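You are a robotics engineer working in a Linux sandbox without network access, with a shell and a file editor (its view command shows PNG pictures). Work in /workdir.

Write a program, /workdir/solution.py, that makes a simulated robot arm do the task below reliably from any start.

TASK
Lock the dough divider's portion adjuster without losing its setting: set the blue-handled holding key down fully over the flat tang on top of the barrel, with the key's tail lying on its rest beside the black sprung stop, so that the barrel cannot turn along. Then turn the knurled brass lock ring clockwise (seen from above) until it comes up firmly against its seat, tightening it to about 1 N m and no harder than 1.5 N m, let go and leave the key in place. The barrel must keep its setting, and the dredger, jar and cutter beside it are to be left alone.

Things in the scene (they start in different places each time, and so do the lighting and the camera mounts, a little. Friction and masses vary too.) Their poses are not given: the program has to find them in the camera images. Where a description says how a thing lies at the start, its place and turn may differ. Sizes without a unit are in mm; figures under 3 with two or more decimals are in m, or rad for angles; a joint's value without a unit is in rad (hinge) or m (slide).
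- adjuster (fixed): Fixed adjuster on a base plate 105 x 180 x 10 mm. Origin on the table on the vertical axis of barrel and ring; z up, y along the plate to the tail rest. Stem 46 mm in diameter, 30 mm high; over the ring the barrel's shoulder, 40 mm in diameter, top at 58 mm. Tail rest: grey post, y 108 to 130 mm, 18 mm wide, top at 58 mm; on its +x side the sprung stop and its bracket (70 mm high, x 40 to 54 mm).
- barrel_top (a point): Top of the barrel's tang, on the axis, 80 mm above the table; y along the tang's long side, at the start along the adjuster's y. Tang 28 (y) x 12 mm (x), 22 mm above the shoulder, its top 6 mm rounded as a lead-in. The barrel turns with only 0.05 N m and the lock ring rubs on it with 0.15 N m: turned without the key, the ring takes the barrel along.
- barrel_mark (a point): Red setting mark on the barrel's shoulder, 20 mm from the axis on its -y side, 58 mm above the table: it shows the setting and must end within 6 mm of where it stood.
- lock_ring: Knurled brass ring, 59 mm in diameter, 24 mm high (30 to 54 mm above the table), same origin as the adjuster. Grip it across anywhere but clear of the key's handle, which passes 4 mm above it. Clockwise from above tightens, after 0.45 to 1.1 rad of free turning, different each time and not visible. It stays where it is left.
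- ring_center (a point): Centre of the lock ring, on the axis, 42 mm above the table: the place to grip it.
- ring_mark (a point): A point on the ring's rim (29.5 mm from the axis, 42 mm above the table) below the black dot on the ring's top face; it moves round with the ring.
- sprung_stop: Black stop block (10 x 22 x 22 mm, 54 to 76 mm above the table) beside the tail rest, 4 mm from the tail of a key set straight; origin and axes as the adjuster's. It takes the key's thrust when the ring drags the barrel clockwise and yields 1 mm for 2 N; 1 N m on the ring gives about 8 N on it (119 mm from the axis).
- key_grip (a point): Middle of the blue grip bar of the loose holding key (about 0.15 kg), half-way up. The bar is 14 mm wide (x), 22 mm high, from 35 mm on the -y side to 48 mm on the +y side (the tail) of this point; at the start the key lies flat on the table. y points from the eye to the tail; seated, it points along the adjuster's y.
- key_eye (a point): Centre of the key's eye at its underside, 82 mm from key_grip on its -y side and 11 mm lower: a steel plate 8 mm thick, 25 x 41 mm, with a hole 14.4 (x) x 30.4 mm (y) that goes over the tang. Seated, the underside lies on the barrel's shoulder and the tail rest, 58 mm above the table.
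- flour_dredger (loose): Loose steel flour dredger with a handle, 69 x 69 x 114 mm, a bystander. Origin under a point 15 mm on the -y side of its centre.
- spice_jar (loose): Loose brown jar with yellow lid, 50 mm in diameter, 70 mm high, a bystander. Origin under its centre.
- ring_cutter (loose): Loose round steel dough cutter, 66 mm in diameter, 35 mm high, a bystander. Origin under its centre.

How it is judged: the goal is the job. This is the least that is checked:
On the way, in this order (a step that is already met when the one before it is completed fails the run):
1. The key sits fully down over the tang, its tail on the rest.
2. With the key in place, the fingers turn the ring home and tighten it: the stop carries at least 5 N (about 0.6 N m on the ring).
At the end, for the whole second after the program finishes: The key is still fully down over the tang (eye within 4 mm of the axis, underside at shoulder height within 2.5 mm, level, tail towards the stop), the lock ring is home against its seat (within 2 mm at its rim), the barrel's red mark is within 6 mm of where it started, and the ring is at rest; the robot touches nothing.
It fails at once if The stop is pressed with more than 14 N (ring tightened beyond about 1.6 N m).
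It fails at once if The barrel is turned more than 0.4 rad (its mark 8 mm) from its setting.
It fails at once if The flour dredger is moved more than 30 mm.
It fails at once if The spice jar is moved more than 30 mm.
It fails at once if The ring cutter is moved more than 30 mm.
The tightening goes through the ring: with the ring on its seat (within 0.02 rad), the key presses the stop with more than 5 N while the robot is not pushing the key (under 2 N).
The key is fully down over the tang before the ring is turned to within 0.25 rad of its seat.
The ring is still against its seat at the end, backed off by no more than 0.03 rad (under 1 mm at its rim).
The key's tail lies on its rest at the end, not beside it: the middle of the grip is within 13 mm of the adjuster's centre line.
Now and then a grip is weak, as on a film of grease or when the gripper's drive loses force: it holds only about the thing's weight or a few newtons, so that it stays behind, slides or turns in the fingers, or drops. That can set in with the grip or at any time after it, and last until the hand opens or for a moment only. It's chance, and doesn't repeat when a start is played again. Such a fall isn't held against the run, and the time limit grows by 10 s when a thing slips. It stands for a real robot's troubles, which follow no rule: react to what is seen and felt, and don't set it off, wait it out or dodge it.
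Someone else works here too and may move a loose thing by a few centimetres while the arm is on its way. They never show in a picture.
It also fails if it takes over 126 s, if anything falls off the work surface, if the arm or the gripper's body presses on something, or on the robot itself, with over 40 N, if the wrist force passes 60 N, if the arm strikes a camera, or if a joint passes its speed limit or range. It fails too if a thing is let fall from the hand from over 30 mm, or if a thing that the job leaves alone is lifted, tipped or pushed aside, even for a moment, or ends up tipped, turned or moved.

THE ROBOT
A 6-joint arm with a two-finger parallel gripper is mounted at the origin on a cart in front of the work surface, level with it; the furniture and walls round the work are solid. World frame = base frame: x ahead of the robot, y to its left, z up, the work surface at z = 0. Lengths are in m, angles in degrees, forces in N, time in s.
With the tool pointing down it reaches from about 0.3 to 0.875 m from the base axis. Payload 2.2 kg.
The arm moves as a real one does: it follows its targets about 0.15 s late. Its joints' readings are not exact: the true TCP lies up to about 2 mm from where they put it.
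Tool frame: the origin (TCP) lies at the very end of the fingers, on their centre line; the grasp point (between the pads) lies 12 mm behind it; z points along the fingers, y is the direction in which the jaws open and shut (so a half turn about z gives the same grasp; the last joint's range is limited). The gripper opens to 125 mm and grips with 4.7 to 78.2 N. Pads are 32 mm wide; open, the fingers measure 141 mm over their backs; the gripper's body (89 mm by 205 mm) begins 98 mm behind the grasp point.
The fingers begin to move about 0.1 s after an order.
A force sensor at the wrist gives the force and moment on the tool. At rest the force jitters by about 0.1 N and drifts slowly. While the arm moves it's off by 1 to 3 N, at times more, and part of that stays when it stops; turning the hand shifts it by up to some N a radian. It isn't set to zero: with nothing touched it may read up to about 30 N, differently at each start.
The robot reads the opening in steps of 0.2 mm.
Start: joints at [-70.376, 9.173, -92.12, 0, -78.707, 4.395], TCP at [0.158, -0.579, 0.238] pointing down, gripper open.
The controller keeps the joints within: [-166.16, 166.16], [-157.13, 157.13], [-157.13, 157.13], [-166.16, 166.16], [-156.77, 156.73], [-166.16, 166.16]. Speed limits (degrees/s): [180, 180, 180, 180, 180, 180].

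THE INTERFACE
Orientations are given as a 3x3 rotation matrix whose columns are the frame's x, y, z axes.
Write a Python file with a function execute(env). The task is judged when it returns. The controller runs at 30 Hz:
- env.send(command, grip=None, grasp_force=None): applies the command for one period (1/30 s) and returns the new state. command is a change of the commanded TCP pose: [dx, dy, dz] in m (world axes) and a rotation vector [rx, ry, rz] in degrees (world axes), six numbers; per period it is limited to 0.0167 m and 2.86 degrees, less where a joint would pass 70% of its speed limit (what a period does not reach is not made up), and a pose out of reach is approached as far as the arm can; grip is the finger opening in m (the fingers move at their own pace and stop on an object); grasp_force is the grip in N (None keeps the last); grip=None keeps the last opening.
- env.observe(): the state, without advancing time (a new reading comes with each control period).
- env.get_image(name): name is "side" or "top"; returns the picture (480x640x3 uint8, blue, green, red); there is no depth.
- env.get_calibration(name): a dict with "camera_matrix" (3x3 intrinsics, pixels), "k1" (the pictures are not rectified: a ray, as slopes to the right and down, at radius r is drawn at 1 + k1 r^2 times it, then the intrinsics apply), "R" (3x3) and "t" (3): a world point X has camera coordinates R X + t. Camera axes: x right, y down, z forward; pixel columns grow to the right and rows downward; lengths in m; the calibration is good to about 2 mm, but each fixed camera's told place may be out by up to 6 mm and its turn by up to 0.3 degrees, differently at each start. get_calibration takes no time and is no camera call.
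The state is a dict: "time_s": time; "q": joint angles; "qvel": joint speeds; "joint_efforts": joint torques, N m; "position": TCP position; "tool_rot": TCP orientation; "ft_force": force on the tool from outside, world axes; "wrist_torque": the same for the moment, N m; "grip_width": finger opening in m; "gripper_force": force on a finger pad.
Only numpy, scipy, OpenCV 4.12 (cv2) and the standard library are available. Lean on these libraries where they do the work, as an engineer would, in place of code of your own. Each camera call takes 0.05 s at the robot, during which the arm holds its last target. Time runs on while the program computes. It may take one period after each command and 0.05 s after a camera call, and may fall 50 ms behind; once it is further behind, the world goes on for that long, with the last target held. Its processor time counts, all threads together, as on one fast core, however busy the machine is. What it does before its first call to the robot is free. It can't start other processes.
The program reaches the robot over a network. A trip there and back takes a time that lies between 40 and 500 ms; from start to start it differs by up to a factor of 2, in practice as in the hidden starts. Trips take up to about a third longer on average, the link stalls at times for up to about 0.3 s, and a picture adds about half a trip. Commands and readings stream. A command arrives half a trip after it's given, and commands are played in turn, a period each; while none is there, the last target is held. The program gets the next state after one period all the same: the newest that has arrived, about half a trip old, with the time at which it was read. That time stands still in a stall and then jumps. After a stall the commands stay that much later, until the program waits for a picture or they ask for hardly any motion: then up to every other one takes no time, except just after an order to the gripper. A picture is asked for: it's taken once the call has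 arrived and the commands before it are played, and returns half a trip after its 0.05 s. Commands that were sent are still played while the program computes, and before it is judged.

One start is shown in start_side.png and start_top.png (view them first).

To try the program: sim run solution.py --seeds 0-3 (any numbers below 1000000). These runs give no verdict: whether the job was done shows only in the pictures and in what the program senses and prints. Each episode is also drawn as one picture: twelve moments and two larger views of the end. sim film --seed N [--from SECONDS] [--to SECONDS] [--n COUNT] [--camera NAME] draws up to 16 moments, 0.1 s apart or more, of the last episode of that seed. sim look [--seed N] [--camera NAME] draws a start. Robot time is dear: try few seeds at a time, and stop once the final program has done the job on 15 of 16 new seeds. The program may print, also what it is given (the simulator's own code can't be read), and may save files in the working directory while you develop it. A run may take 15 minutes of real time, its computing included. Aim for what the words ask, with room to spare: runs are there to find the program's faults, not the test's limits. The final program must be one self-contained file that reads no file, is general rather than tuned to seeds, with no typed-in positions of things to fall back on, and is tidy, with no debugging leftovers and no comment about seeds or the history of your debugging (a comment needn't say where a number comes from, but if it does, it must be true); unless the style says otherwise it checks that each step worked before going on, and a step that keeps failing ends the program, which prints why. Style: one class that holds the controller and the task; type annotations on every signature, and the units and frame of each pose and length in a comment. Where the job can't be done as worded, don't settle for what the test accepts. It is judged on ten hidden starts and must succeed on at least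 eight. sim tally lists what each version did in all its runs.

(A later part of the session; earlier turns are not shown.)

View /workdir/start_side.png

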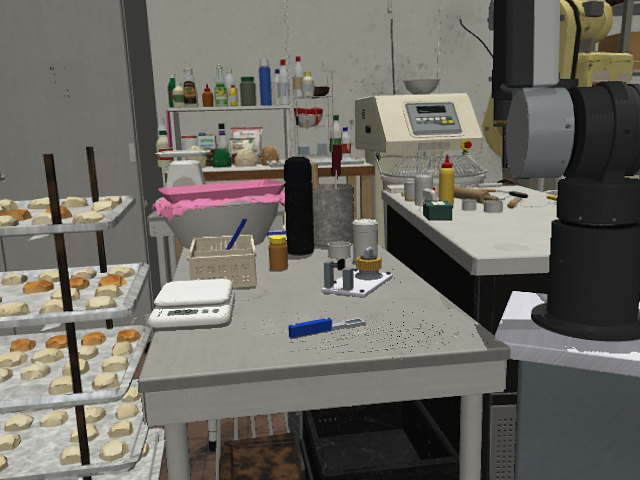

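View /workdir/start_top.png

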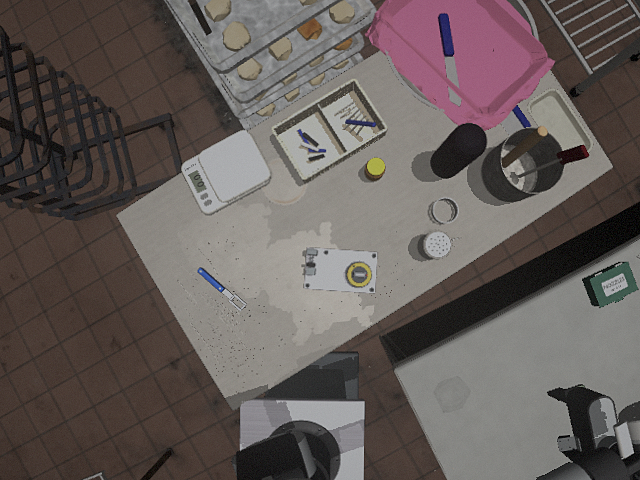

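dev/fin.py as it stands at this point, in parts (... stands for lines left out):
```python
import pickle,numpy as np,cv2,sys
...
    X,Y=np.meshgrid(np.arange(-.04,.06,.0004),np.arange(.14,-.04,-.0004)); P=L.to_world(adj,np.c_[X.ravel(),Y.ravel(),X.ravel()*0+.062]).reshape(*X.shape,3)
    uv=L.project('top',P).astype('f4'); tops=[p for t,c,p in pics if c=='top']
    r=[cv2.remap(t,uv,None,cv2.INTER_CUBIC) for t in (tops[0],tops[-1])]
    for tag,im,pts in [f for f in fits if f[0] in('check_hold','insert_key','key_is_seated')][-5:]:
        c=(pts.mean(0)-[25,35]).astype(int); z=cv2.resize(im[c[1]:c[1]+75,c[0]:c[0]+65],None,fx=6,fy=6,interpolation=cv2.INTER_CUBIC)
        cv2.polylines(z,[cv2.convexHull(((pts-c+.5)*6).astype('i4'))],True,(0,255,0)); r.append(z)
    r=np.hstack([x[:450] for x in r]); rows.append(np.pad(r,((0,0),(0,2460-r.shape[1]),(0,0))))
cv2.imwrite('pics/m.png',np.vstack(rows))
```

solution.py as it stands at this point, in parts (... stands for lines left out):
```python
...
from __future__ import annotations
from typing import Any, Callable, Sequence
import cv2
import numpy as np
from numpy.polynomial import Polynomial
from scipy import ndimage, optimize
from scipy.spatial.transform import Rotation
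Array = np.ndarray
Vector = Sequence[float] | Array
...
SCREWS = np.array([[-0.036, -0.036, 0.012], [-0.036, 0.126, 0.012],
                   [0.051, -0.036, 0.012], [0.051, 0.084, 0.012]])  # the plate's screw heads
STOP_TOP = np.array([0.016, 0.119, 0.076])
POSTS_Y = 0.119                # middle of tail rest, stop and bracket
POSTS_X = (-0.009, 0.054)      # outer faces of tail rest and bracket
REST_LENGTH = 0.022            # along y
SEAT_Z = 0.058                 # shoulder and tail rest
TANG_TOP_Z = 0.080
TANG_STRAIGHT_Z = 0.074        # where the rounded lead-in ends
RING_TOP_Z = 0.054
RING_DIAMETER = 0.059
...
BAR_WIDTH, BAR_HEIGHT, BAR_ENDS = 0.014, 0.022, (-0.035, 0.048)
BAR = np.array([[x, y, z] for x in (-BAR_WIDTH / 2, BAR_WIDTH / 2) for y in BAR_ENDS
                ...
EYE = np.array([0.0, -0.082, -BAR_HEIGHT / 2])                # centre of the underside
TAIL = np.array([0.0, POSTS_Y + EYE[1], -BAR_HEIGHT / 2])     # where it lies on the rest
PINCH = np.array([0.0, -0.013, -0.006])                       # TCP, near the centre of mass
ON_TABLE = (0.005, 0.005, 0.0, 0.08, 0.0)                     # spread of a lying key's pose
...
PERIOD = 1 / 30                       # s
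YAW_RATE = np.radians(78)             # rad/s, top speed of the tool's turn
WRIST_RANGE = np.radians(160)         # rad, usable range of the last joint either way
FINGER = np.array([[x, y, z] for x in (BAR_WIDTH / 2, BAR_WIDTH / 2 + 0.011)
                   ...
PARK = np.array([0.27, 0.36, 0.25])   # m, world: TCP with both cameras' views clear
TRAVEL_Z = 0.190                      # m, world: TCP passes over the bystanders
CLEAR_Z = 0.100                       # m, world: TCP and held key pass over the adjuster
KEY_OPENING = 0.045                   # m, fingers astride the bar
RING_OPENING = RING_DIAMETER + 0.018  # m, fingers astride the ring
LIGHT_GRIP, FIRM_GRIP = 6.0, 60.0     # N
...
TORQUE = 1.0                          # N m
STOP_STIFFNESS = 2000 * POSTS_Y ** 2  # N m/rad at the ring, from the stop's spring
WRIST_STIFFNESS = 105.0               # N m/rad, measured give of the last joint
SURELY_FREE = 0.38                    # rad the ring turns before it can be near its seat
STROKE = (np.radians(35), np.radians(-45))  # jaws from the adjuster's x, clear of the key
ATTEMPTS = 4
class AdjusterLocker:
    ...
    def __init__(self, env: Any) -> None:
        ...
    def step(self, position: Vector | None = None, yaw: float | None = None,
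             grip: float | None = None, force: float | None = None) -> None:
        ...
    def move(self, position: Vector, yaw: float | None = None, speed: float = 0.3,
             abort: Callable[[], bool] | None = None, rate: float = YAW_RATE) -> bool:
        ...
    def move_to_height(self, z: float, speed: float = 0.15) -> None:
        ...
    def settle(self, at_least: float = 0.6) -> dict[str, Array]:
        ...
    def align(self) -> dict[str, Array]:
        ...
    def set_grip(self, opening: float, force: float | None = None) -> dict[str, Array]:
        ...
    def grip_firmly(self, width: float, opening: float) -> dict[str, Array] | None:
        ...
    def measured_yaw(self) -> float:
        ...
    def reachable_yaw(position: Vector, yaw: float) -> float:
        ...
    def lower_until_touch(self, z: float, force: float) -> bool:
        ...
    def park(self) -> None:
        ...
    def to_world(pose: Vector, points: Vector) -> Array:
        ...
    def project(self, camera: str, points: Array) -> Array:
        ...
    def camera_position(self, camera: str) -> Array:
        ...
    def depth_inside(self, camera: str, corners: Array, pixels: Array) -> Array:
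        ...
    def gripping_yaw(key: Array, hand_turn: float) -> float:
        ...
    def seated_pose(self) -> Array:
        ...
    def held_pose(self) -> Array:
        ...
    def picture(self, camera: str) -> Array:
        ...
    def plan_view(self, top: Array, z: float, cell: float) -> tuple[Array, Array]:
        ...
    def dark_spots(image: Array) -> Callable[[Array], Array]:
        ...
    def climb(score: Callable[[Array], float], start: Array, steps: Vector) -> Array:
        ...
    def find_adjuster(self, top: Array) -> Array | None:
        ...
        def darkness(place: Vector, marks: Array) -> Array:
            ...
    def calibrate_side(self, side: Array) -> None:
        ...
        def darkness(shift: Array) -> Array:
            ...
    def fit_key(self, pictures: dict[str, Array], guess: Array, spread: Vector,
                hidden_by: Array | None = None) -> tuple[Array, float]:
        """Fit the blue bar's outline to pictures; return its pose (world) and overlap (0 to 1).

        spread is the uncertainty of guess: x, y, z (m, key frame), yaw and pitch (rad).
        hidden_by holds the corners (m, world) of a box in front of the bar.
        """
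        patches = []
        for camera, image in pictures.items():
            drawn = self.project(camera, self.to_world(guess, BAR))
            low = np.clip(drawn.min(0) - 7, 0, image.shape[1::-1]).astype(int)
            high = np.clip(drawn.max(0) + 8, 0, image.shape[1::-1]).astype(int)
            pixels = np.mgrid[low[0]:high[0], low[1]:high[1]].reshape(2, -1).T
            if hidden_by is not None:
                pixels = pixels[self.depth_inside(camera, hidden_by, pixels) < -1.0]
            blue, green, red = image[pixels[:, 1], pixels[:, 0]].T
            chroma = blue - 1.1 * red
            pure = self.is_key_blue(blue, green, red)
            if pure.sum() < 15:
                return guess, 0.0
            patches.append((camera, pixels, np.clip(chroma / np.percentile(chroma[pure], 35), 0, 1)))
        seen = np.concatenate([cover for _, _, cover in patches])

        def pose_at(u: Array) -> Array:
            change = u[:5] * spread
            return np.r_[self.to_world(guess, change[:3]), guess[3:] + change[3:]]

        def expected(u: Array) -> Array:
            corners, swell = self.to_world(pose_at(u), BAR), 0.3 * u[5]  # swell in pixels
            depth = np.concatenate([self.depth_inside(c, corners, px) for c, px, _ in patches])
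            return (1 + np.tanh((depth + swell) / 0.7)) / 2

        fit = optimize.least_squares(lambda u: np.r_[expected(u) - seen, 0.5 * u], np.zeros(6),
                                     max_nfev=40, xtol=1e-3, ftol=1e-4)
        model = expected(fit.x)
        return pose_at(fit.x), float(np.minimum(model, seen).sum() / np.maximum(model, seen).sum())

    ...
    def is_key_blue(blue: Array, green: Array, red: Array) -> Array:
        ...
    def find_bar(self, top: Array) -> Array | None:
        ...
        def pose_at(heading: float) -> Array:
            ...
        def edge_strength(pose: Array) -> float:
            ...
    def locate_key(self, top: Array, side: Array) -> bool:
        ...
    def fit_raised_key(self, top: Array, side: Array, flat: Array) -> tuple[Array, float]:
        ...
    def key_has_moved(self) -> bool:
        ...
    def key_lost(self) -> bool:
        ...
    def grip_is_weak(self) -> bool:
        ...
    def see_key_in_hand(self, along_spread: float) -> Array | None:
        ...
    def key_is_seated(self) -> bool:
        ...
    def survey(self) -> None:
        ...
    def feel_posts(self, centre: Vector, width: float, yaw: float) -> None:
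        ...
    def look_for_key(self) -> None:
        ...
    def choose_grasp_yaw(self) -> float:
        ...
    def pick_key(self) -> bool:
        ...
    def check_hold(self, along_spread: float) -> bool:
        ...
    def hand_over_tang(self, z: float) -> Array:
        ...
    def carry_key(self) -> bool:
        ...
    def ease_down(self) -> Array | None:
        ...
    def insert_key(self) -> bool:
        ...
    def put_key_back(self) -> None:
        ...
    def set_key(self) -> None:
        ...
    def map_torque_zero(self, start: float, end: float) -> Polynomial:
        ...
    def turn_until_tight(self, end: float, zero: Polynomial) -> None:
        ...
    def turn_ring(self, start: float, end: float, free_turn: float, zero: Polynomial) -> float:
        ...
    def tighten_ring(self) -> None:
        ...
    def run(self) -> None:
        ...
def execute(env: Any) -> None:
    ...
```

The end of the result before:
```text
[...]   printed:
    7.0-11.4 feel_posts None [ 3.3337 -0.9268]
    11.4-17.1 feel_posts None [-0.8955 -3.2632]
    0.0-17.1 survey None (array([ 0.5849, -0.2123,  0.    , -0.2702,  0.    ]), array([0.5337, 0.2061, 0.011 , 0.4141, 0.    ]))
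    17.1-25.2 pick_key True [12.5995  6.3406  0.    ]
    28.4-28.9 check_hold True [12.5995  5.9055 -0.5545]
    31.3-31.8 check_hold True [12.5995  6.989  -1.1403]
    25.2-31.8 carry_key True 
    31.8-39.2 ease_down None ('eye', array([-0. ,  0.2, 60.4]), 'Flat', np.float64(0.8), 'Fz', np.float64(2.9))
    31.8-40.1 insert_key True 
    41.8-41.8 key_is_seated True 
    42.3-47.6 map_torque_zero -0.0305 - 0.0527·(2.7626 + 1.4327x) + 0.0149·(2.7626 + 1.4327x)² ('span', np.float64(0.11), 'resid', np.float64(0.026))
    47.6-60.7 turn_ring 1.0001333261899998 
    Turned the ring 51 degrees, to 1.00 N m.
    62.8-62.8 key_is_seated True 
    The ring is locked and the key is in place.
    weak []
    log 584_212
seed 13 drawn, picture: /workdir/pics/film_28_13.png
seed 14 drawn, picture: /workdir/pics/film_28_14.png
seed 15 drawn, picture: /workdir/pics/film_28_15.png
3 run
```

```bash
cd /workdir; cat solution.py; awk 'length>100{print FILENAME": "FNR": "length}' solution.py
```

```text
"""Lock the dough divider's portion adjuster without losing its setting.

The top camera finds adjuster and key. Its mounting error is removed by feeling the
adjuster's fixed posts with the fingers. The key is picked up, checked in the hand with
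the side camera and eased over the tang under force control; then the ring is turned
home against the wrist's torque reading.

Units: m, rad, N, N m and s; image positions are in pixels. Frames:
  world     the robot's base: z up, the table at z = 0
  adjuster  origin on the table on the barrel's axis, z up, y towards the tail rest
  key       origin at the middle of the grip bar, z up, y from the eye to the tail
The pose of adjuster or key is [x, y, z, yaw, pitch] in the world frame: yaw about the
vertical, then pitch about its own x axis (positive lifts the key's tail). The tool
always points down, and its yaw is the direction of its x axis in the world frame.
"""
from __future__ import annotations

from typing import Any, Callable, Sequence

import cv2
import numpy as np
from numpy.polynomial import Polynomial
from scipy import ndimage, optimize
from scipy.spatial.transform import Rotation

Array = np.ndarray
Vector = Sequence[float] | Array

# Adjuster; all lengths in m, adjuster frame.
SCREWS = np.array([[-0.036, -0.036, 0.012], [-0.036, 0.126, 0.012],
                   [0.051, -0.036, 0.012], [0.051, 0.084, 0.012]])  # the plate's screw heads
STOP_TOP = np.array([0.016, 0.119, 0.076])
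POSTS_Y = 0.119                # middle of tail rest, stop and bracket
POSTS_X = (-0.009, 0.054)      # outer faces of tail rest and bracket
REST_LENGTH = 0.022            # along y
SEAT_Z = 0.058                 # shoulder and tail rest
TANG_TOP_Z = 0.080
TANG_STRAIGHT_Z = 0.074        # where the rounded lead-in ends
RING_TOP_Z = 0.054
RING_DIAMETER = 0.059

# Key; all lengths in m, key frame.
BAR_WIDTH, BAR_HEIGHT, BAR_ENDS = 0.014, 0.022, (-0.035, 0.048)
BAR = np.array([[x, y, z] for x in (-BAR_WIDTH / 2, BAR_WIDTH / 2) for y in BAR_ENDS
                for z in (-BAR_HEIGHT / 2, BAR_HEIGHT / 2)])
EYE = np.array([0.0, -0.082, -BAR_HEIGHT / 2])                # centre of the underside
TAIL = np.array([0.0, POSTS_Y + EYE[1], -BAR_HEIGHT / 2])     # where it lies on the rest
PINCH = np.array([0.0, -0.013, -0.006])                       # TCP, near the centre of mass
ON_TABLE = (0.005, 0.005, 0.0, 0.08, 0.0)                     # spread of a lying key's pose

# Robot.
PERIOD = 1 / 30                       # s
YAW_RATE = np.radians(78)             # rad/s, top speed of the tool's turn
WRIST_RANGE = np.radians(160)         # rad, usable range of the last joint either way
FINGER = np.array([[x, y, z] for x in (BAR_WIDTH / 2, BAR_WIDTH / 2 + 0.011)
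                   for y in (-0.017, 0.017) for z in (0.0, 0.09)])  # m from the TCP, key's axes
PARK = np.array([0.27, 0.36, 0.25])   # m, world: TCP with both cameras' views clear
TRAVEL_Z = 0.190                      # m, world: TCP passes over the bystanders
CLEAR_Z = 0.100                       # m, world: TCP and held key pass over the adjuster
KEY_OPENING = 0.045                   # m, fingers astride the bar
RING_OPENING = RING_DIAMETER + 0.018  # m, fingers astride the ring
LIGHT_GRIP, FIRM_GRIP = 6.0, 60.0     # N

# Tightening.
TORQUE = 1.0                          # N m
STOP_STIFFNESS = 2000 * POSTS_Y ** 2  # N m/rad at the ring, from the stop's spring
WRIST_STIFFNESS = 105.0               # N m/rad, measured give of the last joint
SURELY_FREE = 0.38                    # rad the ring turns before it can be near its seat
STROKE = (np.radians(35), np.radians(-45))  # jaws from the adjuster's x, clear of the key

ATTEMPTS = 4


class AdjusterLocker:
    """Arm controller, perception and task. A step that keeps failing raises RuntimeError."""

    def __init__(self, env: Any) -> None:
        self.env = env
        self.state: dict[str, Any] = env.observe()
        self.cameras = {name: env.get_calibration(name) for name in ("top", "side")}
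        # The commanded tool pose: position (m), orientation and unwrapped yaw (rad), world.
        self.position = np.array(self.state["position"])
        self.orientation = np.array(self.state["tool_rot"])
        self.yaw = float(np.arctan2(self.orientation[1, 0], self.orientation[0, 0]))
        self.readings: list[tuple[float, float]] = []  # tool yaw (rad), torque about z (N m)
        self.adjuster = np.zeros(5)      # pose, world
        self.key = np.zeros(5)           # pose where last seen lying, world
        self.key_from_side = np.zeros(5)  # the same, by the side camera alone
        self.key_home = np.zeros(5)      # pose on a free part of the table, world
        self.in_hand = np.zeros(3)       # key's origin from the TCP: along, up (m); pitch (rad)
        self.hand_turn = 0.0             # rad, tool yaw less the held key's yaw

    # ------------------------------------------------------------------ controller

    def step(self, position: Vector | None = None, yaw: float | None = None,
             grip: float | None = None, force: float | None = None) -> None:
        """Command one period: TCP position (m, world), yaw (rad), opening (m), grip (N)."""
        position = self.position if position is None else np.array(position, float)
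        self.yaw = self.yaw if yaw is None else yaw
        orientation = Rotation.from_euler("xz", [np.pi, self.yaw]).as_matrix()
        turn = Rotation.from_matrix(orientation @ self.orientation.T).as_rotvec(degrees=True)
        self.state = self.env.send(np.r_[position - self.position, turn], grip, force)
        self.position, self.orientation = position, orientation
        self.readings.append((self.measured_yaw(), self.state["wrist_torque"][2]))

    def move(self, position: Vector, yaw: float | None = None, speed: float = 0.3,
             abort: Callable[[], bool] | None = None, rate: float = YAW_RATE) -> bool:
        """Move in a line to position (m, world) and yaw (rad); False if aborted.

        speed (m/s) and rate (rad/s) are the greatest reached on the way.
        """
        start, start_yaw = self.position, self.yaw
        shift = np.asarray(position) - start
        turn = 0.0 if yaw is None else yaw - start_yaw
        duration = np.pi / 2 * max(np.linalg.norm(shift) / speed, abs(turn) / rate, 0.25)
        for phase in np.linspace(0, np.pi, int(duration / PERIOD) + 2)[1:]:
            share = (1 - np.cos(phase)) / 2
            self.step(start + share * shift, start_yaw + share * turn)
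            if abort is not None and abort():
                return False
        return True

    def move_to_height(self, z: float, speed: float = 0.15) -> None:
        """Move the TCP vertically to z (m, world) at up to speed (m/s)."""
        self.move([*self.position[:2], z], speed=speed)

    def settle(self, at_least: float = 0.6) -> dict[str, Array]:
        """Hold for at_least (s) and until arm and fingers rest; return the mean readings."""
        start, recent = self.state["time_s"], []
        while True:
            self.step()
            now = self.state["time_s"]
            recent = [s for s in recent if now - 0.2 < s["time_s"] < now] + [self.state]
            travel = np.ptp([[*s["position"], s["grip_width"] / 2, *s["tool_rot"][:2, 0] / 10]
                             for s in recent], axis=0)
            at_rest = len(recent) >= 4 and travel.max() < 0.0003
            if now - start > (at_least if at_rest else at_least + 2.0):
                return {name: np.mean([s[name] for s in recent], axis=0) for name in self.state}

    def align(self) -> dict[str, Array]:
        """Settle, and take out any offset between the commanded and the measured pose."""
        target = self.position
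        rest = self.settle()
        for _ in range(2):
            if (np.linalg.norm(rest["position"] - target) < 0.0007
                    and abs(self.measured_yaw() - self.yaw) < 0.003):
                break
            self.position, self.orientation = rest["position"], np.array(self.state["tool_rot"])
            self.move(target)
            rest = self.settle()
        return rest

    def set_grip(self, opening: float, force: float | None = None) -> dict[str, Array]:
        """Order a finger opening (m) and grip (N); return the readings once at rest."""
        self.step(grip=opening, force=force)
        deadline = self.state["time_s"] + 1.5
        while self.state["time_s"] < deadline and abs(self.state["grip_width"] - opening) > 0.002:
            if force is not None and self.state["gripper_force"] > 0.8 * force:
                break
            self.step()
        return self.settle(0.25)

    def grip_firmly(self, width: float, opening: float) -> dict[str, Array] | None:
        """Close gently, then firmly, on a thing of width (m); return the readings.

        A weak grip is taken anew. Returns None, with the hand at opening (m), on failure.
        """
        for _ in range(ATTEMPTS):
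            felt = self.set_grip(0.0, LIGHT_GRIP)["grip_width"]
            if abs(felt - width) > 0.003:
                print(f"The fingers closed to {1000 * felt:.1f} mm, not {1000 * width:.0f} mm.")
                self.set_grip(opening)
                return None
            grasp = self.set_grip(0.0, FIRM_GRIP)
            if not self.grip_is_weak():
                return grasp
            print("The grip is weak; taking it anew.")
            self.set_grip(opening)
        return None

    def measured_yaw(self) -> float:
        """The tool's yaw (rad, world) as last read, unwrapped like the commanded one."""
        offset = self.state["tool_rot"] @ self.orientation.T
        return float(self.yaw + np.arctan2(offset[1, 0], offset[0, 0]))

    @staticmethod
    def reachable_yaw(position: Vector, yaw: float) -> float:
        """The nearest tool yaw (rad) that the last joint allows at position (m, world)."""
        bearing = np.arctan2(position[1], position[0])
        return float(np.clip(yaw, bearing - WRIST_RANGE, bearing + WRIST_RANGE))

    def lower_until_touch(self, z: float, force: float) -> bool:
        """Lower the TCP gently to z (m, world); True if a force (N) from below stopped it."""
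        tare = self.settle(0.4)["ft_force"][2]
        while self.position[2] > z:
            if self.state["ft_force"][2] - tare > force:
                self.move_to_height(self.state["position"][2])
                return True
            # Leading the measured height by 3.5 mm at most bounds the force, whatever the delay.
            lowest = max(z, self.state["position"][2] - 0.0035, self.position[2] - 0.015 * PERIOD)
            self.step([*self.position[:2], min(lowest, self.position[2])])
        touched = self.settle(0.4)["ft_force"][2] - tare > force
        return bool(touched)

    def park(self) -> None:
        """Lift the open hand clear and take it out of the cameras' views."""
        self.move_to_height(max(self.position[2], CLEAR_Z + 0.03))
        self.move(PARK, self.reachable_yaw(PARK, self.yaw), 0.4)
        self.settle(0.2)

    # ------------------------------------------------------------------ geometry

    @staticmethod
    def to_world(pose: Vector, points: Vector) -> Array:
        """World coordinates (m) of points (m) given in the frame with this pose."""
        return Rotation.from_euler("xz", [pose[4], pose[3]]).apply(points) + pose[:3]

    def project(self, camera: str, points: Array) -> Array:
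        """Pixels (column, row) at which the camera draws points (m, world)."""
        cal = self.cameras[camera]
        rays = points @ cal["R"].T + cal["t"]
        slopes = rays[..., :2] / rays[..., 2:]
        slopes = slopes * (1 + cal["k1"] * (slopes ** 2).sum(-1, keepdims=True))
        return slopes * np.diag(cal["camera_matrix"])[:2] + cal["camera_matrix"][:2, 2]

    def camera_position(self, camera: str) -> Array:
        """The camera's place (m, world)."""
        return -self.cameras[camera]["R"].T @ self.cameras[camera]["t"]

    def depth_inside(self, camera: str, corners: Array, pixels: Array) -> Array:
        """How far (pixels) each pixel lies inside the outline of a box (corners in m, world)."""
        drawn = self.project(camera, corners)
        outline = drawn[cv2.convexHull(drawn.astype(np.float32), returnPoints=False)[:, 0]]
        edges = np.roll(outline, -1, axis=0) - outline
        normals = edges[:, ::-1] * [-1, 1] / np.linalg.norm(edges, axis=1, keepdims=True)
        return (pixels @ normals.T - (outline * normals).sum(1)).min(1)

    @staticmethod
    def gripping_yaw(key: Array, hand_turn: float) -> float:
        """Tool yaw (rad) at hand_turn (rad) to a key's pose (world), in the wrist's own turn."""
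        bearing = np.arctan2(key[1], key[0])
        return float(bearing + (key[3] + hand_turn - bearing + np.pi) % (2 * np.pi) - np.pi)

    def seated_pose(self) -> Array:
        """The key's pose (world) when it lies straight on shoulder and rest."""
        return np.r_[self.to_world(self.adjuster, [0, 0, SEAT_Z] - EYE), self.adjuster[3], 0.0]

    def held_pose(self) -> Array:
        """The key's pose (world) that follows from the measured pose of the hand."""
        yaw = self.measured_yaw() - self.hand_turn
        along, up, pitch = self.in_hand
        origin = self.to_world(np.r_[self.state["position"], yaw, 0.0], [0, along, up])
        return np.r_[origin, yaw, pitch]

    # ------------------------------------------------------------------ perception

    def picture(self, camera: str) -> Array:
        """A new picture (blue, green, red) as floats."""
        return self.env.get_image(camera).astype(np.float32)

    def plan_view(self, top: Array, z: float, cell: float) -> tuple[Array, Array]:
        """The top picture on a grid of cell (m) over the arm's reach at height z (m, world).

        Returns the colours and the grid's points (m, world).
        """
        x, y = np.mgrid[0.15:0.88:cell, -0.6:0.6:cell]
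        points = np.dstack([x, y, np.full_like(x, z)])
        pixels = self.project("top", points).astype(np.float32)
        return cv2.remap(top, pixels, None, cv2.INTER_LINEAR), points

    @staticmethod
    def dark_spots(image: Array) -> Callable[[Array], Array]:
        """A function that tells how much pixels (column, row) look like small dark spots."""
        shade = np.log(image.mean(-1) + 10)
        spots = cv2.GaussianBlur(shade, (0, 0), 2.5) - cv2.GaussianBlur(shade, (0, 0), 1.0)
        spline = ndimage.spline_filter(spots)
        return lambda pixels: ndimage.map_coordinates(spline, pixels.T[::-1], prefilter=False).T

    @staticmethod
    def climb(score: Callable[[Array], float], start: Array, steps: Vector) -> Array:
        """The local maximum of score near start, searched with these first steps."""
        simplex = np.vstack([np.zeros(len(start)), np.eye(len(start))])
        best = optimize.minimize(lambda u: -score(start + u * steps), simplex[0],
                                 method="Nelder-Mead",
                                 options={"initial_simplex": simplex, "xatol": 0.02})
< truncated lines 286-452 >
...1, along_spread, 0.005, 0, 0.1),
                                     self.to_world(hand, FINGER * [near, 1, 1]))
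        return pose if overlap > 0.55 and not self.key_lost() else None

    def key_is_seated(self) -> bool:
        """Whether the side camera shows the key level on shoulder and rest."""
        seated = self.seated_pose()
        pose, overlap = self.fit_key({"side": self.picture("side")}, seated,
                                     (0.003, 0.001, 0.005, 0.02, 0.05))
        error = np.abs(self.to_world(pose, [EYE, TAIL]) - self.to_world(seated, [EYE, TAIL]))
        return overlap > 0.55 and error[:, 2].max() < 0.004 and error[:, :2].max() < 0.008

    # ------------------------------------------------------------------ task

    def survey(self) -> None:
        """Find adjuster and key, and tie both cameras to the arm's own coordinates."""
        for _ in range(ATTEMPTS):
            top, side = self.picture("top"), self.picture("side")
            adjuster = self.find_adjuster(top)
            if adjuster is not None:
                break
        else:
            raise RuntimeError("the adjuster is not to be seen")
        self.adjuster = adjuster.copy()
        posts = [np.mean(POSTS_X), POSTS_Y]
        self.move(self.to_world(adjuster, [*posts, TRAVEL_Z]), adjuster[3] - np.pi / 2, 0.4)
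        self.move_to_height(CLEAR_Z, 0.25)
        self.align()
        self.feel_posts(posts, np.ptp(POSTS_X), -np.pi / 2)
        self.feel_posts([-0.010, POSTS_Y], REST_LENGTH, 0.0)  # pads beside the stop, not on it
        cal = self.cameras["top"]
        self.cameras["top"] = {**cal, "t": cal["t"] - cal["R"] @ (self.adjuster - adjuster)[:3]}
        self.calibrate_side(side)
        if not self.locate_key(top, side):
            self.look_for_key()
        self.key_home = self.key

    def feel_posts(self, centre: Vector, width: float, yaw: float) -> None:
        """Pinch fixed posts and correct the adjuster's position along the jaws.

        centre (m) and the tool's yaw (rad) are in the adjuster frame; width (m) is the posts'.
        """
        opening = width + 0.034
        self.step(grip=opening)
        for _ in range(ATTEMPTS):
            target = self.to_world(self.adjuster, [*centre, CLEAR_Z])
            self.move(target, self.adjuster[3] + yaw)
            self.move_to_height(SEAT_Z - 0.014)
            free = self.settle()
            pinch = self.set_grip(0.0, LIGHT_GRIP)
            self.set_grip(opening)
            self.move_to_height(CLEAR_Z)
            # A finger that touches alone is pushed the way the posts lie off centre.
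            jaws, gap = pinch["tool_rot"][:, 1] * [1, 1, 0], (pinch["grip_width"] - width) / 2
            side = np.sign((pinch["ft_force"] - free["ft_force"]) @ jaws)
            if gap > -0.001:
                self.adjuster[:3] += jaws * ((pinch["position"] - target) @ jaws + side * max(gap, 0))
                if gap < 0.005:
                    return
        raise RuntimeError("the adjuster's posts are not felt where they were seen")

    def look_for_key(self) -> None:
        """Clear the view and find the key anew."""
        self.park()
        for _ in range(ATTEMPTS):
            if self.locate_key(self.picture("top"), self.picture("side")):
                return
        raise RuntimeError("the key is not to be seen")

    def choose_grasp_yaw(self) -> float:
        """Choose the way round to grip the key that needs least turning; return the tool yaw."""
        options = []
        for hand_turn in (np.pi / 2, -np.pi / 2):
            yaw = self.gripping_yaw(self.key, hand_turn)
            if self.reachable_yaw(self.to_world(self.key, PINCH), yaw) == yaw:
                turning = abs(yaw - self.yaw) + abs(self.adjuster[3] + hand_turn - yaw)
                options.append((turning, yaw, hand_turn))
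        _, yaw, self.hand_turn = min(options)
        return yaw

    def pick_key(self) -> bool:
        """Grip the key by its bar where it lies; False, with the hand open, if that failed."""
        for _ in range(ATTEMPTS):
            pinch = self.to_world(self.key, PINCH)
            self.step(grip=KEY_OPENING)
            self.move([*pinch[:2], max(CLEAR_Z, pinch[2] + 0.06)], self.choose_grasp_yaw())
            self.move_to_height(pinch[2] + 0.055)
            if not self.key_has_moved():
                break
            print("The key has moved; looking again.")
            self.look_for_key()
        else:
            raise RuntimeError("the key does not stay where it is seen")
        self.move_to_height(pinch[2] + BAR_HEIGHT, 0.08)
        if self.lower_until_touch(pinch[2], 5.0) and self.position[2] > pinch[2] + 0.008:
            print("A finger came down on something.")
            return False
        grasp = self.grip_firmly(BAR_WIDTH, KEY_OPENING)
        if grasp is None:
            return False
        offset = Rotation.from_euler("z", -self.key[3]).apply(self.key[:3] - grasp["position"])
        self.in_hand = np.array([offset[1], offset[2], self.key[4]])
        return True

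    def check_hold(self, along_spread: float) -> bool:
        """Measure how the key sits in the hand; False if it has slipped too far to go on."""
        pose = self.see_key_in_hand(along_spread)
        if pose is None:
            return False
        offset = Rotation.from_euler("z", -pose[3]).apply(pose[:3] - self.state["position"])
        if abs(offset[1] - self.in_hand[0]) < 0.003:  # within this camera's error
            offset[1] = self.in_hand[0]
        self.in_hand = np.array([offset[1], offset[2], pose[4]])
        along, up = offset[1:] + PINCH[1:]
        return abs(along) < 0.010 and abs(up) < 0.007 and abs(pose[4]) < np.radians(4)

    def hand_over_tang(self, z: float) -> Array:
        """The TCP position (m, world) that puts the held key's eye on the axis at height z (m)."""
        along, up, pitch = self.in_hand
        eye = self.to_world([0.0, along, up, 0.0, pitch], EYE)
        return self.to_world(self.adjuster, [0, 0, z] - eye)

    def carry_key(self) -> bool:
        """Bring the key's eye over the tang, checking the hold twice; False if it slipped."""
        # The first check is made halfway, but beyond the plate: a key let fall there lies flat.
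        halfway = (self.hand_over_tang(CLEAR_Z) + self.position) / 2
        along = self.to_world(self.adjuster, [0, 1, 0]) - self.adjuster[:3]
        halfway += along * max(0.0, 0.22 - (halfway - self.adjuster[:3]) @ along)
        halfway[2] = max(CLEAR_Z, self.position[2] + 0.045)
        sight = self.camera_position("side") - halfway
        show_yaw = np.arctan2(sight[1], sight[0]) - np.radians(150)  # bar 60 degrees off the sight
        if not (self.move([*self.position[:2], halfway[2]], speed=0.12, abort=self.key_lost)
                and self.move(halfway, show_yaw + self.hand_turn, 0.22, self.key_lost)):
            return False
        self.settle(0.3)
        if not self.check_hold(0.004) or self.grip_is_weak():
            return False
        above = np.r_[self.hand_over_tang(CLEAR_Z)[:2], CLEAR_Z]
        if not self.move(above, self.adjuster[3] + self.hand_turn, 0.2, self.key_lost):
            return False
        self.move(self.hand_over_tang(TANG_TOP_Z + 0.006), speed=0.05)
        self.settle()
        return self.check_hold(0.0005)

    def ease_down(self) -> Array | None:
        """Lower the key, yielding to the lead-in, until it lands or sticks.

        Returns None if it reached its seat's height, else the force on it (N, world).
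        """
        tare = self.align()["ft_force"]
        pressed_for = 0.0  # s
        while not self.key_lost():
            force = self.state["ft_force"] - tare
            eye_z, tail_z = self.to_world(self.held_pose(), [EYE, TAIL])[:, 2]
            gap = min(eye_z, tail_z) - SEAT_Z
            if gap < -0.003 or (gap < 0.006 and force[2] > 2.5):
                return None
            pressed_for = pressed_for + PERIOD if force[2] > 3.5 else 0.0
            if pressed_for > 2.5:
                return force
            speed = 0.003 if gap < 0.007 else 0.008 if eye_z < TANG_STRAIGHT_Z else 0.004  # m/s
            speed *= np.clip(1 - force[2] / 6.0, -0.5, 1.0)
            sideways = force[:2] - np.clip(force[:2], -0.6, 0.6)
            velocity = np.r_[np.clip(0.0006 * sideways, -0.003, 0.003), -speed]
            self.step(self.position + velocity * PERIOD)
        return np.zeros(3)

    def insert_key(self) -> bool:
        """Put the held key down over the tang; False, still holding it, if it will not go."""
        for _ in range(ATTEMPTS):
            force = self.ease_down()
            if self.key_lost():
                return False
            if force is None:
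                self.move_to_height(self.state["position"][2])
                pose = self.see_key_in_hand(0.0005)
                if pose is not None and self.to_world(pose, EYE)[2] < TANG_STRAIGHT_Z - 0.004:
                    return True
                return False
            print("The key sticks on the way down; trying again to one side.")
            nudge = 0.002 * force[:2] / max(np.linalg.norm(force[:2]), 0.3)
            self.move_to_height(self.hand_over_tang(TANG_TOP_Z + 0.003)[2], 0.03)
            self.move(self.position + [*nudge, 0.0])
            self.settle()
            if not self.check_hold(0.0005):
                return False
        return False

    def put_key_back(self) -> None:
        """Lay a badly held key on the table again, and open the hand."""
        if not self.key_lost():
            self.move_to_height(max(self.position[2], CLEAR_Z + 0.02), 0.06)
            place = self.to_world(self.key_home, PINCH)
            yaw = self.reachable_yaw(place, self.gripping_yaw(self.key_home, self.hand_turn))
            if self.move([*place[:2], self.position[2]], yaw, 0.22, self.key_lost):
                self.step(force=LIGHT_GRIP)  # lets the table turn the key level
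                self.move_to_height(0.035, 0.08)
                self.lower_until_touch(place[2], 6.0)
        self.set_grip(KEY_OPENING)

    def set_key(self) -> None:
        """Seat the key over the tang and let go of it, starting over if it slips."""
        for _ in range(ATTEMPTS):
            if self.pick_key():
                if self.carry_key() and self.insert_key():
                    self.set_grip(BAR_WIDTH + 0.016)
                else:
                    print("The key slipped or would not go on; taking it anew.")
                    self.put_key_back()
            self.move_to_height(max(self.position[2], CLEAR_Z + 0.015))
            if self.key_is_seated():
                return
            self.look_for_key()
        raise RuntimeError("the key could not be seated")

    def map_torque_zero(self, start: float, end: float) -> Polynomial:
        """Swing the free hand from yaw end to start (rad) above the ring.

        Returns the wrist's idle torque about z (N m) by tool yaw: it shifts as the hand turns.
        """
        self.move(np.r_[self.adjuster[:2], self.position[2]], end)
        self.settle(0.3)
        self.readings.clear()
        self.move(self.position, start)
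        self.move_to_height(RING_TOP_Z - 0.021, 0.1)
        self.settle()
        yaws, torques = np.array(self.readings).T
        return Polynomial.fit(yaws, torques, 2)

    def turn_until_tight(self, end: float, zero: Polynomial) -> None:
        """Turn the gripped ring until it is tight, the pads slide or the yaw is at end (rad)."""
        torque, peak, peak_yaw, peak_time = 0.0, 0.0, self.yaw, self.state["time_s"]
        while self.yaw > end and torque < 0.97 * TORQUE and not self.grip_is_weak():
            # The command leads the measured yaw by no more than spring and wrist take up
            # at about the wanted torque, so a delay in the link cannot overtighten.
            lead = (1.03 * TORQUE - torque) / STOP_STIFFNESS + TORQUE / WRIST_STIFFNESS
            self.step(yaw=np.clip(self.measured_yaw() - lead, self.yaw - 0.12 * PERIOD, self.yaw))
            yaw, now = self.measured_yaw(), self.state["time_s"]
            torque += 0.5 * (self.state["wrist_torque"][2] - zero(yaw) - torque)
            if torque > peak + 0.03 or peak < 0.35:
                peak, peak_yaw, peak_time = max(peak, torque), yaw, now
            elif peak_yaw - yaw > 0.06 or now - peak_time > 2.0:
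                return  # on the seat, but the torque has stopped rising

    def turn_ring(self, start: float, end: float, free_turn: float, zero: Polynomial) -> float:
        """Grip the ring at yaw start, turn it towards end and let go (rad).

        The first free_turn (rad) is made quickly. Returns the torque reached (N m).
        """
        zero = zero + (self.settle(0.3)["wrist_torque"][2] - zero(start))
        grasp = self.grip_firmly(RING_DIAMETER, RING_OPENING)
        if grasp is None:
            return 0.0
        self.move(np.r_[grasp["position"][:2], self.position[2]], start - free_turn, rate=0.5)
        self.turn_until_tight(end, zero)
        loaded = self.settle(0.5)["wrist_torque"][2]
        wind_up = max(loaded - zero(self.yaw) - 0.15, 0.0) * (1 / STOP_STIFFNESS + 1 / WRIST_STIFFNESS)
        self.move(self.position, self.yaw + wind_up)  # so that the spring does not snap back
        self.settle(0.2)
        return float(loaded - self.set_grip(RING_OPENING)["wrist_torque"][2])

    def tighten_ring(self) -> None:
        """Turn the ring home and tighten it, taking a new grip if the fingers slide."""
        start, end = (self.reachable_yaw(self.adjuster, self.adjuster[3] + self.hand_turn + angle)
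                      for angle in STROKE)
        self.step(grip=RING_OPENING)
        zero = self.map_torque_zero(start, end)
        for attempt in range(ATTEMPTS):
            torque = self.turn_ring(start, end, SURELY_FREE if attempt == 0 else 0.0, zero)
            print(f"Turned the ring {np.degrees(start - self.yaw):.0f} degrees, to {torque:.2f} N m.")
            if torque > 1.5 * TORQUE:
                raise RuntimeError("the ring was tightened too hard")
            if torque > 0.85 * TORQUE:
                return
            self.move(self.position, start)
            self.settle()
        raise RuntimeError("the ring could not be tightened")

    def run(self) -> None:
        """Do the whole job."""
        self.survey()
        self.set_key()
        self.tighten_ring()
        self.move_to_height(CLEAR_Z + 0.04)
        self.settle(0.2)
        if not self.key_is_seated():
            raise RuntimeError("the key is no longer on its seat")
        print("The ring is locked and the key is in place.")


def execute(env: Any) -> None:
    """Entry point."""
    try:
        AdjusterLocker(env).run()
    except RuntimeError as failure:
        print(f"Stopped: {failure}.")
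solution.py: 348: 101
solution.py: 508: 102
solution.py: 708: 103
solution.py: 721: 102
```

```bash
cd /workdir; python3 - <<'E'
s=open('solution.py').read()
def rep(a,b):
    global s
    assert s.count(a)==1,a
    s=s.replace(a,b)
rep("beyond the plate: a key let fall there lies flat.","beyond the plate, with only the table below.")
rep("""        wind_up = max(loaded - zero(self.yaw) - 0.15, 0.0) * (1 / STOP_STIFFNESS + 1 / WRIST_STIFFNESS)
""","""        sprung = max(loaded - zero(self.yaw) - RING_DRAG, 0.0)  # N m
        wind_up = sprung / STOP_STIFFNESS + sprung / WRIST_STIFFNESS
""")
rep("STOP_STIFFNESS = 2000","RING_DRAG = 0.15                      # N m, rubbing on the barrel\nSTOP_STIFFNESS = 2000")
rep("""            print(f"Turned the ring {np.degrees(start - self.yaw):.0f} degrees, to {torque:.2f} N m.")
""","""            print(f"Turned {np.degrees(start - self.yaw):.0f} degrees, to {torque:.2f} N m.")
""")
rep("""                self.adjuster[:3] += jaws * ((pinch["position"] - target) @ jaws + side * max(gap, 0))
""","""                error = (pinch["position"] - target) @ jaws + side * max(gap, 0.0)
                self.adjuster[:3] += jaws * error
""")
rep("""            patches.append((camera, pixels, np.clip(chroma / np.percentile(chroma[pure], 35), 0, 1)))
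""","""            cover = np.clip(chroma / np.percentile(chroma[pure], 35), 0, 1)
            patches.append((camera, pixels, cover))
""")
rep("""                if pose is not None and self.to_world(pose, EYE)[2] < TANG_STRAIGHT_Z - 0.004:
                    return True
                return False
""","""                return pose is not None and self.to_world(pose, EYE)[2] < TANG_STRAIGHT_Z - 0.004
""")
rep("""        self.key = np.zeros(5)           # pose where last seen lying, world
        self.key_from_side = np.zeros(5)  # the same, by the side camera alone
        self.key_home = np.zeros(5)      # pose on a free part of the table, world
        self.in_hand = np.zeros(3)       # key's origin from the TCP: along, up (m); pitch (rad)
        self.hand_turn = 0.0             # rad""","""        self.key = np.zeros(5)            # pose where last seen lying, world
        self.key_from_side = np.zeros(5)  # the same, by the side camera alone
        self.key_home = np.zeros(5)       # pose on a free part of the table, world
        self.in_hand = np.zeros(3)        # key's origin from the TCP: along, up (m); pitch (rad)
        self.hand_turn = 0.0              # rad""")
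rep("np.zeros(5)      # pose, world","np.zeros(5)       # pose, world")
open('solution.py','w').write(s)
E
sim run solution.py --seeds 100-103; sim run solution.py --seeds 104-107
```

```text
seed 100: ran (61.41 s)
  peaks (forces smoothed over 0.04 s; joint_speed as a share of its limit): {'wrist_N': 13.47, 'joint_speed': 0.52}
  printed:
    Turned 37 degrees, to 1.01 N m.
    The ring is locked and the key is in place.
seed 101: ran (65.85 s, 0.05 s of it while the program computed)
  peaks (forces smoothed over 0.04 s; joint_speed as a share of its limit): {'wrist_N': 8.58, 'joint_speed': 0.42}
  printed:
    Turned 62 degrees, to 1.04 N m.
    The ring is locked and the key is in place.
seed 102: ran (68.57 s)
  peaks (forces smoothed over 0.04 s; joint_speed as a share of its limit): {'wrist_N': 12.84, 'joint_speed': 0.55}; upsets: ['holding_key was moved 26 mm at 4.2 s']
  printed:
    The key has moved; looking again.
    Turned 47 degrees, to 1.01 N m.
    The ring is locked and the key is in place.
seed 103: ran (67.79 s)
  peaks (forces smoothed over 0.04 s; joint_speed as a share of its limit): {'wrist_N': 13.79, 'joint_speed': 0.58}; upsets: ['holding_key was moved 18 mm at 3.5 s']
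  printed:
    The key has moved; looking again.
    Turned 40 degrees, to 1.11 N m.
    The ring is locked and the key is in place.
seed 100 drawn, picture: /workdir/pics/film_32_100.png
seed 101 drawn, picture: /workdir/pics/film_32_101.png
seed 102 drawn, picture: /workdir/pics/film_32_102.png
seed 103 drawn, picture: /workdir/pics/film_32_103.png
4 run
seed 104: ran (63.61 s)
  peaks (forces smoothed over 0.04 s; joint_speed as a share of its limit): {'wrist_N': 17.4, 'joint_speed': 0.42}
  printed:
    Turned 59 degrees, to 1.02 N m.
    The ring is locked and the key is in place.
seed 105: ran (71.52 s)
  peaks (forces smoothed over 0.04 s; joint_speed as a share of its limit): {'wrist_N': 14.28, 'joint_speed': 0.42}; upsets: ['holding_key was moved 29 mm at 5.7 s']
  printed:
    The key has moved; looking again.
    Turned 58 degrees, to 0.99 N m.
    The ring is locked and the key is in place.
seed 106: ran (62.62 s)
  peaks (forces smoothed over 0.04 s; joint_speed as a share of its limit): {'wrist_N': 10.53, 'joint_speed': 0.42}
  printed:
    Turned 37 degrees, to 1.11 N m.
    The ring is locked and the key is in place.
seed 107: ran (65.58 s, 0.05 s of it while the program computed)
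  peaks (forces smoothed over 0.04 s; joint_speed as a share of its limit): {'wrist_N': 14.22, 'joint_speed': 0.48}
  printed:
    Turned 54 degrees, to 1.01 N m.
    The ring is locked and the key is in place.
seed 104 drawn, picture: /workdir/pics/film_36_104.png
seed 105 drawn, picture: /workdir/pics/film_36_105.png
seed 106 drawn, picture: /workdir/pics/film_36_106.png
seed 107 drawn, picture: /workdir/pics/film_36_107.png
4 run
```

```bash
cd /workdir; sim run solution.py --seeds 108-111 | grep -v drawn; sim run solution.py --seeds 112-115 | grep -v drawn
```

```text
seed 108: ran (67.19 s, 0.05 s of it while the program computed)
  peaks (forces smoothed over 0.04 s; joint_speed as a share of its limit): {'wrist_N': 12.68, 'joint_speed': 0.55}; upsets: ['holding_key was moved 27 mm at 7.5 s']
  printed:
    The key has moved; looking again.
    Turned 64 degrees, to 1.10 N m.
    The ring is locked and the key is in place.
seed 109: ran (69.68 s)
  peaks (forces smoothed over 0.04 s; joint_speed as a share of its limit): {'wrist_N': 13.36, 'joint_speed': 0.42}
  printed:
    Turned 50 degrees, to 1.02 N m.
    The ring is locked and the key is in place.
seed 110: ran (61.59 s)
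  peaks (forces smoothed over 0.04 s; joint_speed as a share of its limit): {'wrist_N': 17.5, 'joint_speed': 0.42}
  printed:
    Turned 64 degrees, to 1.09 N m.
    The ring is locked and the key is in place.
seed 111: ran (67.66 s)
  peaks (forces smoothed over 0.04 s; joint_speed as a share of its limit): {'wrist_N': 12.69, 'joint_speed': 0.49}
  printed:
    Turned 44 degrees, to 1.00 N m.
    The ring is locked and the key is in place.
4 run
seed 112: ran (74.57 s)
  peaks (forces smoothed over 0.04 s; joint_speed as a share of its limit): {'wrist_N': 14.57, 'joint_speed': 0.57}
  printed:
    The grip is weak; taking it anew.
    Turned 70 degrees, to 0.99 N m.
    The ring is locked and the key is in place.
seed 113: ran (59.57 s)
  peaks (forces smoothed over 0.04 s; joint_speed as a share of its limit): {'wrist_N': 11.83, 'joint_speed': 0.45}
  printed:
    Turned 56 degrees, to 1.00 N m.
    The ring is locked and the key is in place.
seed 114: ran (62.94 s)
  peaks (forces smoothed over 0.04 s; joint_speed as a share of its limit): {'wrist_N': 17.32, 'joint_speed': 0.54}
  printed:
    Turned 50 degrees, to 0.98 N m.
    The ring is locked and the key is in place.
seed 115: ran (66.77 s)
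  peaks (forces smoothed over 0.04 s; joint_speed as a share of its limit): {'wrist_N': 9.49, 'joint_speed': 0.42}
  printed:
    The grip is weak; taking it anew.
    Turned 73 degrees, to 1.00 N m.
    The ring is locked and the key is in place.
4 run
```

```bash
cd /workdir; python3 - <<'E'
import cv2,glob,numpy as np
T=[]
for s in range(100,116):
    im=cv2.imread(glob.glob(f'pics/film_*_{s}.png')[0]); top=im[675:,:600]; side=im[675:,600:]
    b,g,r=cv2.split(side[150:330,220:420].astype(int)); m=((b-r>.3*b+10)&(g-r>.2*(b-r))).astype('u1')
    n,l,st,ce=cv2.connectedComponentsWithStats(m); c=(ce[1+st[1:,4].argmax()]+[220,150]).astype(int)
    z=cv2.resize(side[c[1]-35:c[1]+45,c[0]-40:c[0]+60],None,fx=5,fy=5,interpolation=cv2.INTER_CUBIC)
    cv2.putText(z,str(s),(5,25),0,.9,(0,0,255),2); T.append(z)
cv2.imwrite('pics/m.png',np.vstack([np.hstack(T[i:i+4]) for i in range(0,16,4)]))
E
sim tally; rm -rf __pycache__
```

View /workdir/pics/m.png

```text
version 1, dev/grab.py: 10 runs, on seeds 0-9; peak wrist force 0 N, highest fall 0 mm, largest shift of a thing to be left alone 0 mm
version 2, dev/exp.py: 1 runs, on seeds 0; peak wrist force 14 N, highest fall 3 mm, largest shift of a thing to be left alone 0 mm
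version 3, dev/d.py: 1 runs, on seeds 0; peak wrist force 12 N, highest fall 0 mm, largest shift of a thing to be left alone 0 mm
version 4, dev/d.py: 4 runs, on seeds 1-4; peak wrist force 17 N, highest fall 0 mm, largest shift of a thing to be left alone 0 mm
version 5, dev/d.py: 1 runs, on seeds 5; peak wrist force 13 N, highest fall 75 mm, largest shift of a thing to be left alone 0 mm
version 6, dev/d.py: 1 runs, on seeds 6; peak wrist force 8 N, highest fall 54 mm, largest shift of a thing to be left alone 0 mm
version 7, dev/d.py: 1 runs, on seeds 7; peak wrist force 7 N, highest fall 0 mm, largest shift of a thing to be left alone 0 mm
version 8, dev/d.py: 1 runs, on seeds 8; peak wrist force 12 N, highest fall 10 mm, largest shift of a thing to be left alone 0 mm
version 9, dev/d.py: 4 runs, on seeds 9-12; peak wrist force 17 N, highest fall 0 mm, largest shift of a thing to be left alone 0 mm
version 10, dev/d.py: 1 runs, on seeds 13; peak wrist force 14 N, highest fall 4 mm, largest shift of a thing to be left alone 0 mm
version 11, dev/d.py: 3 runs, on seeds 13-15; peak wrist force 14 N, highest fall 0 mm, largest shift of a thing to be left alone 0 mm
version 12, solution.py as it stands: 16 runs, on seeds 100-115; peak wrist force 18 N, highest fall 0 mm, largest shift of a thing to be left alone 0 mm
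```

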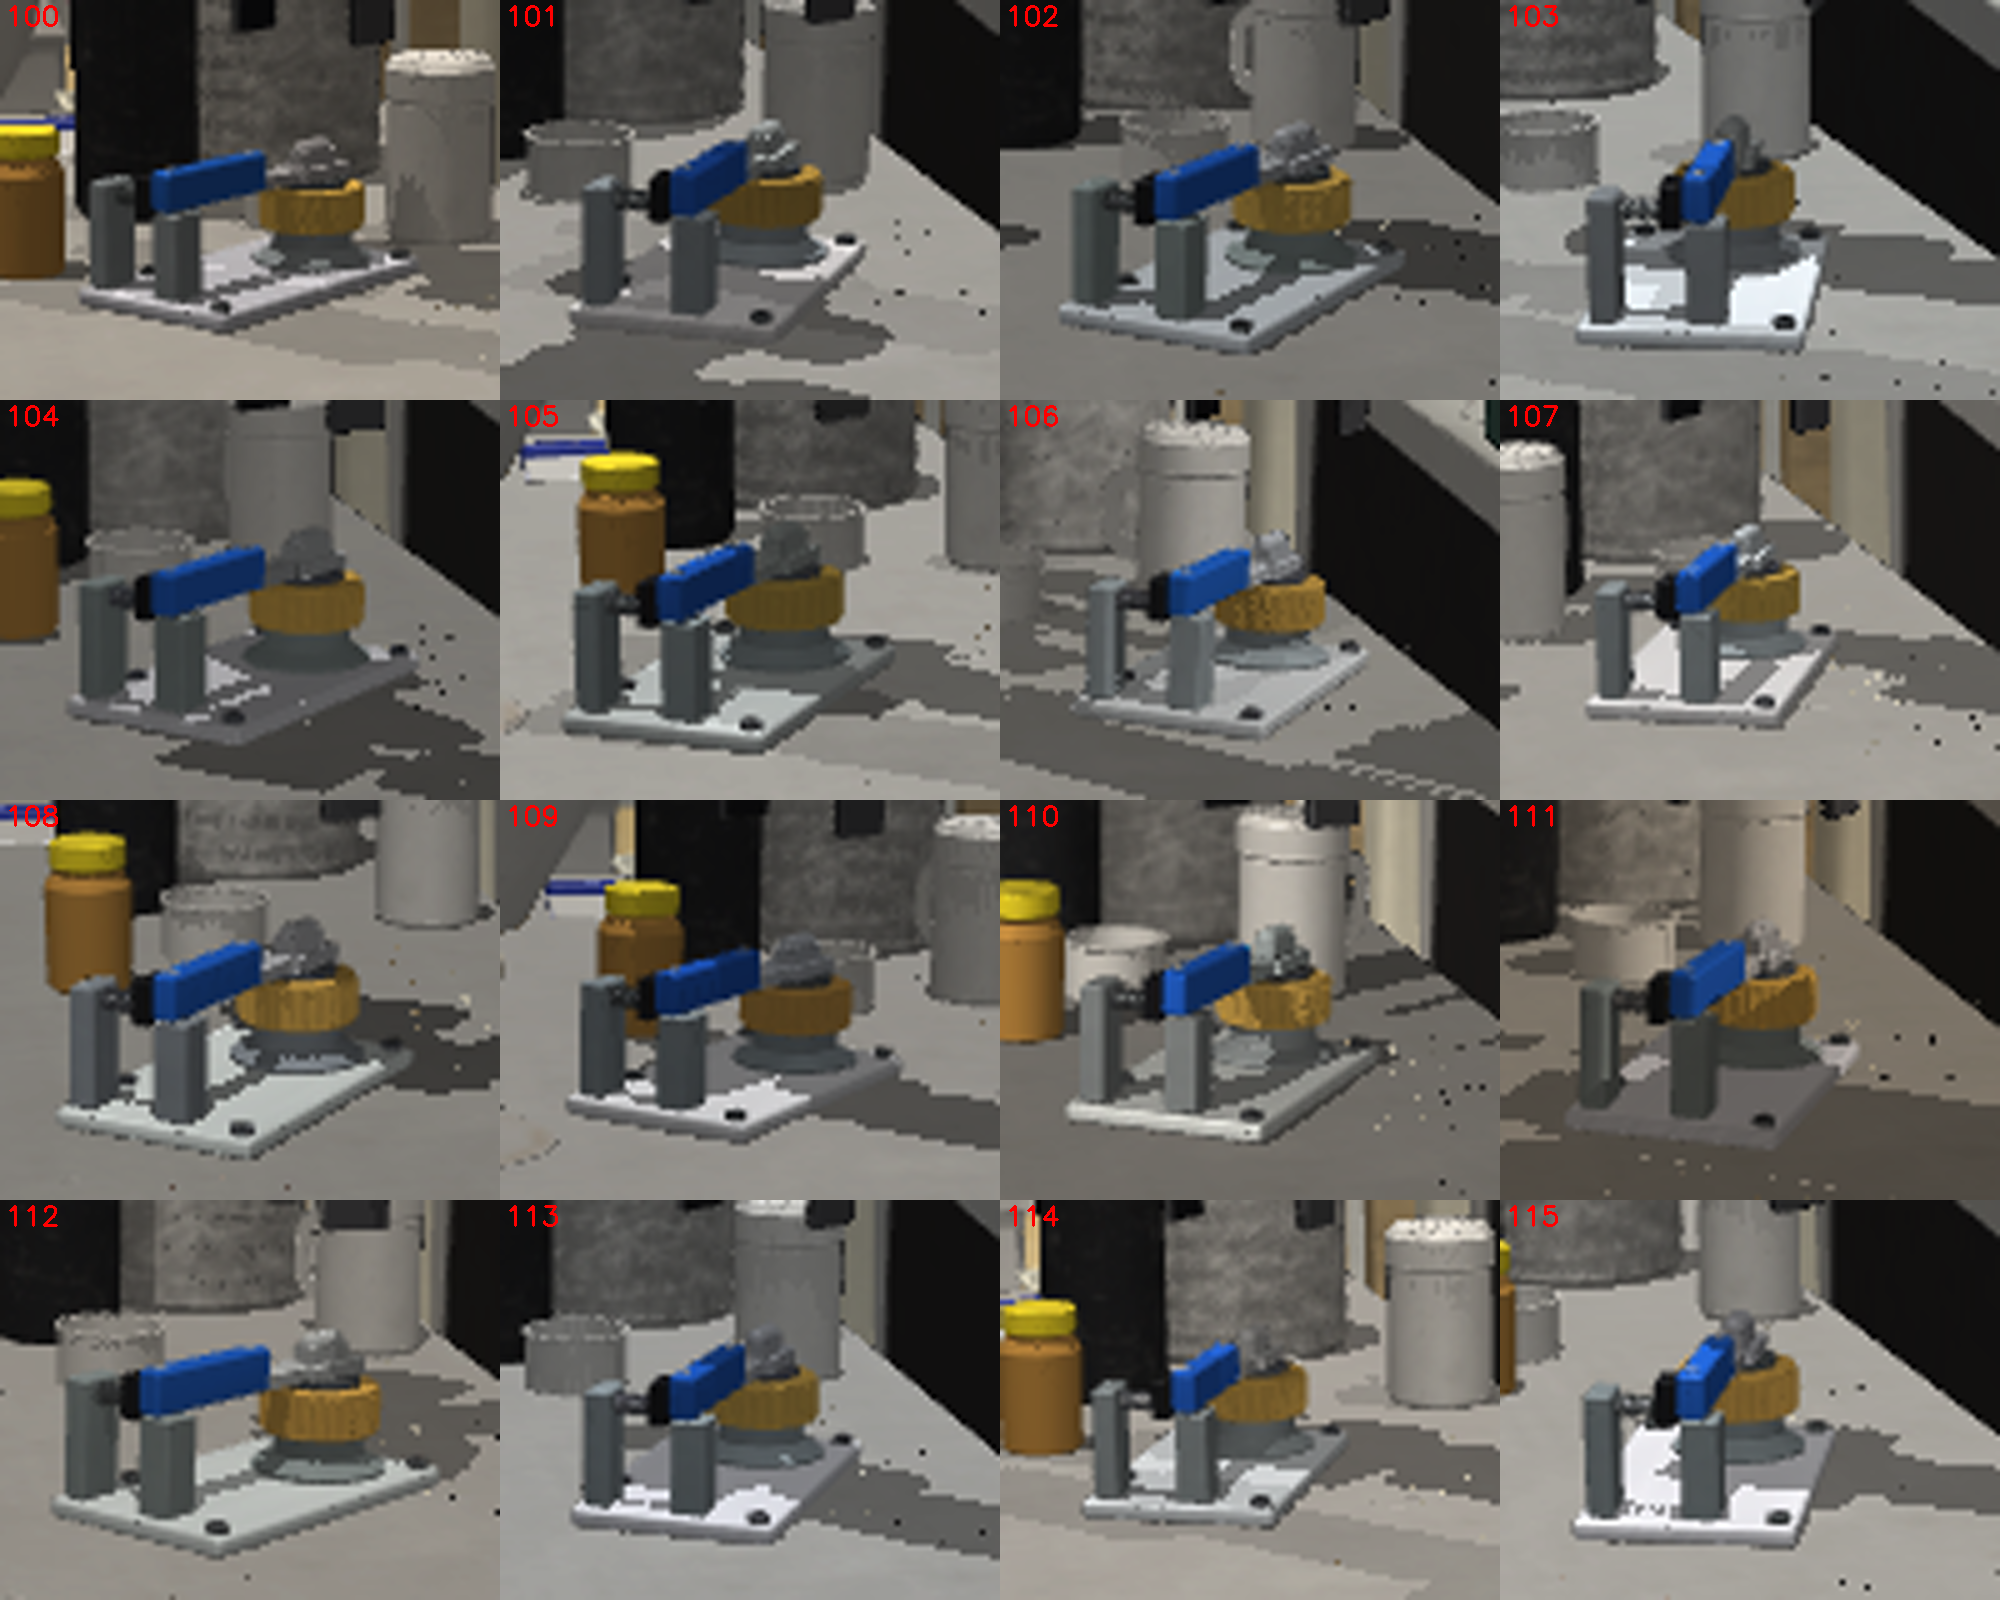

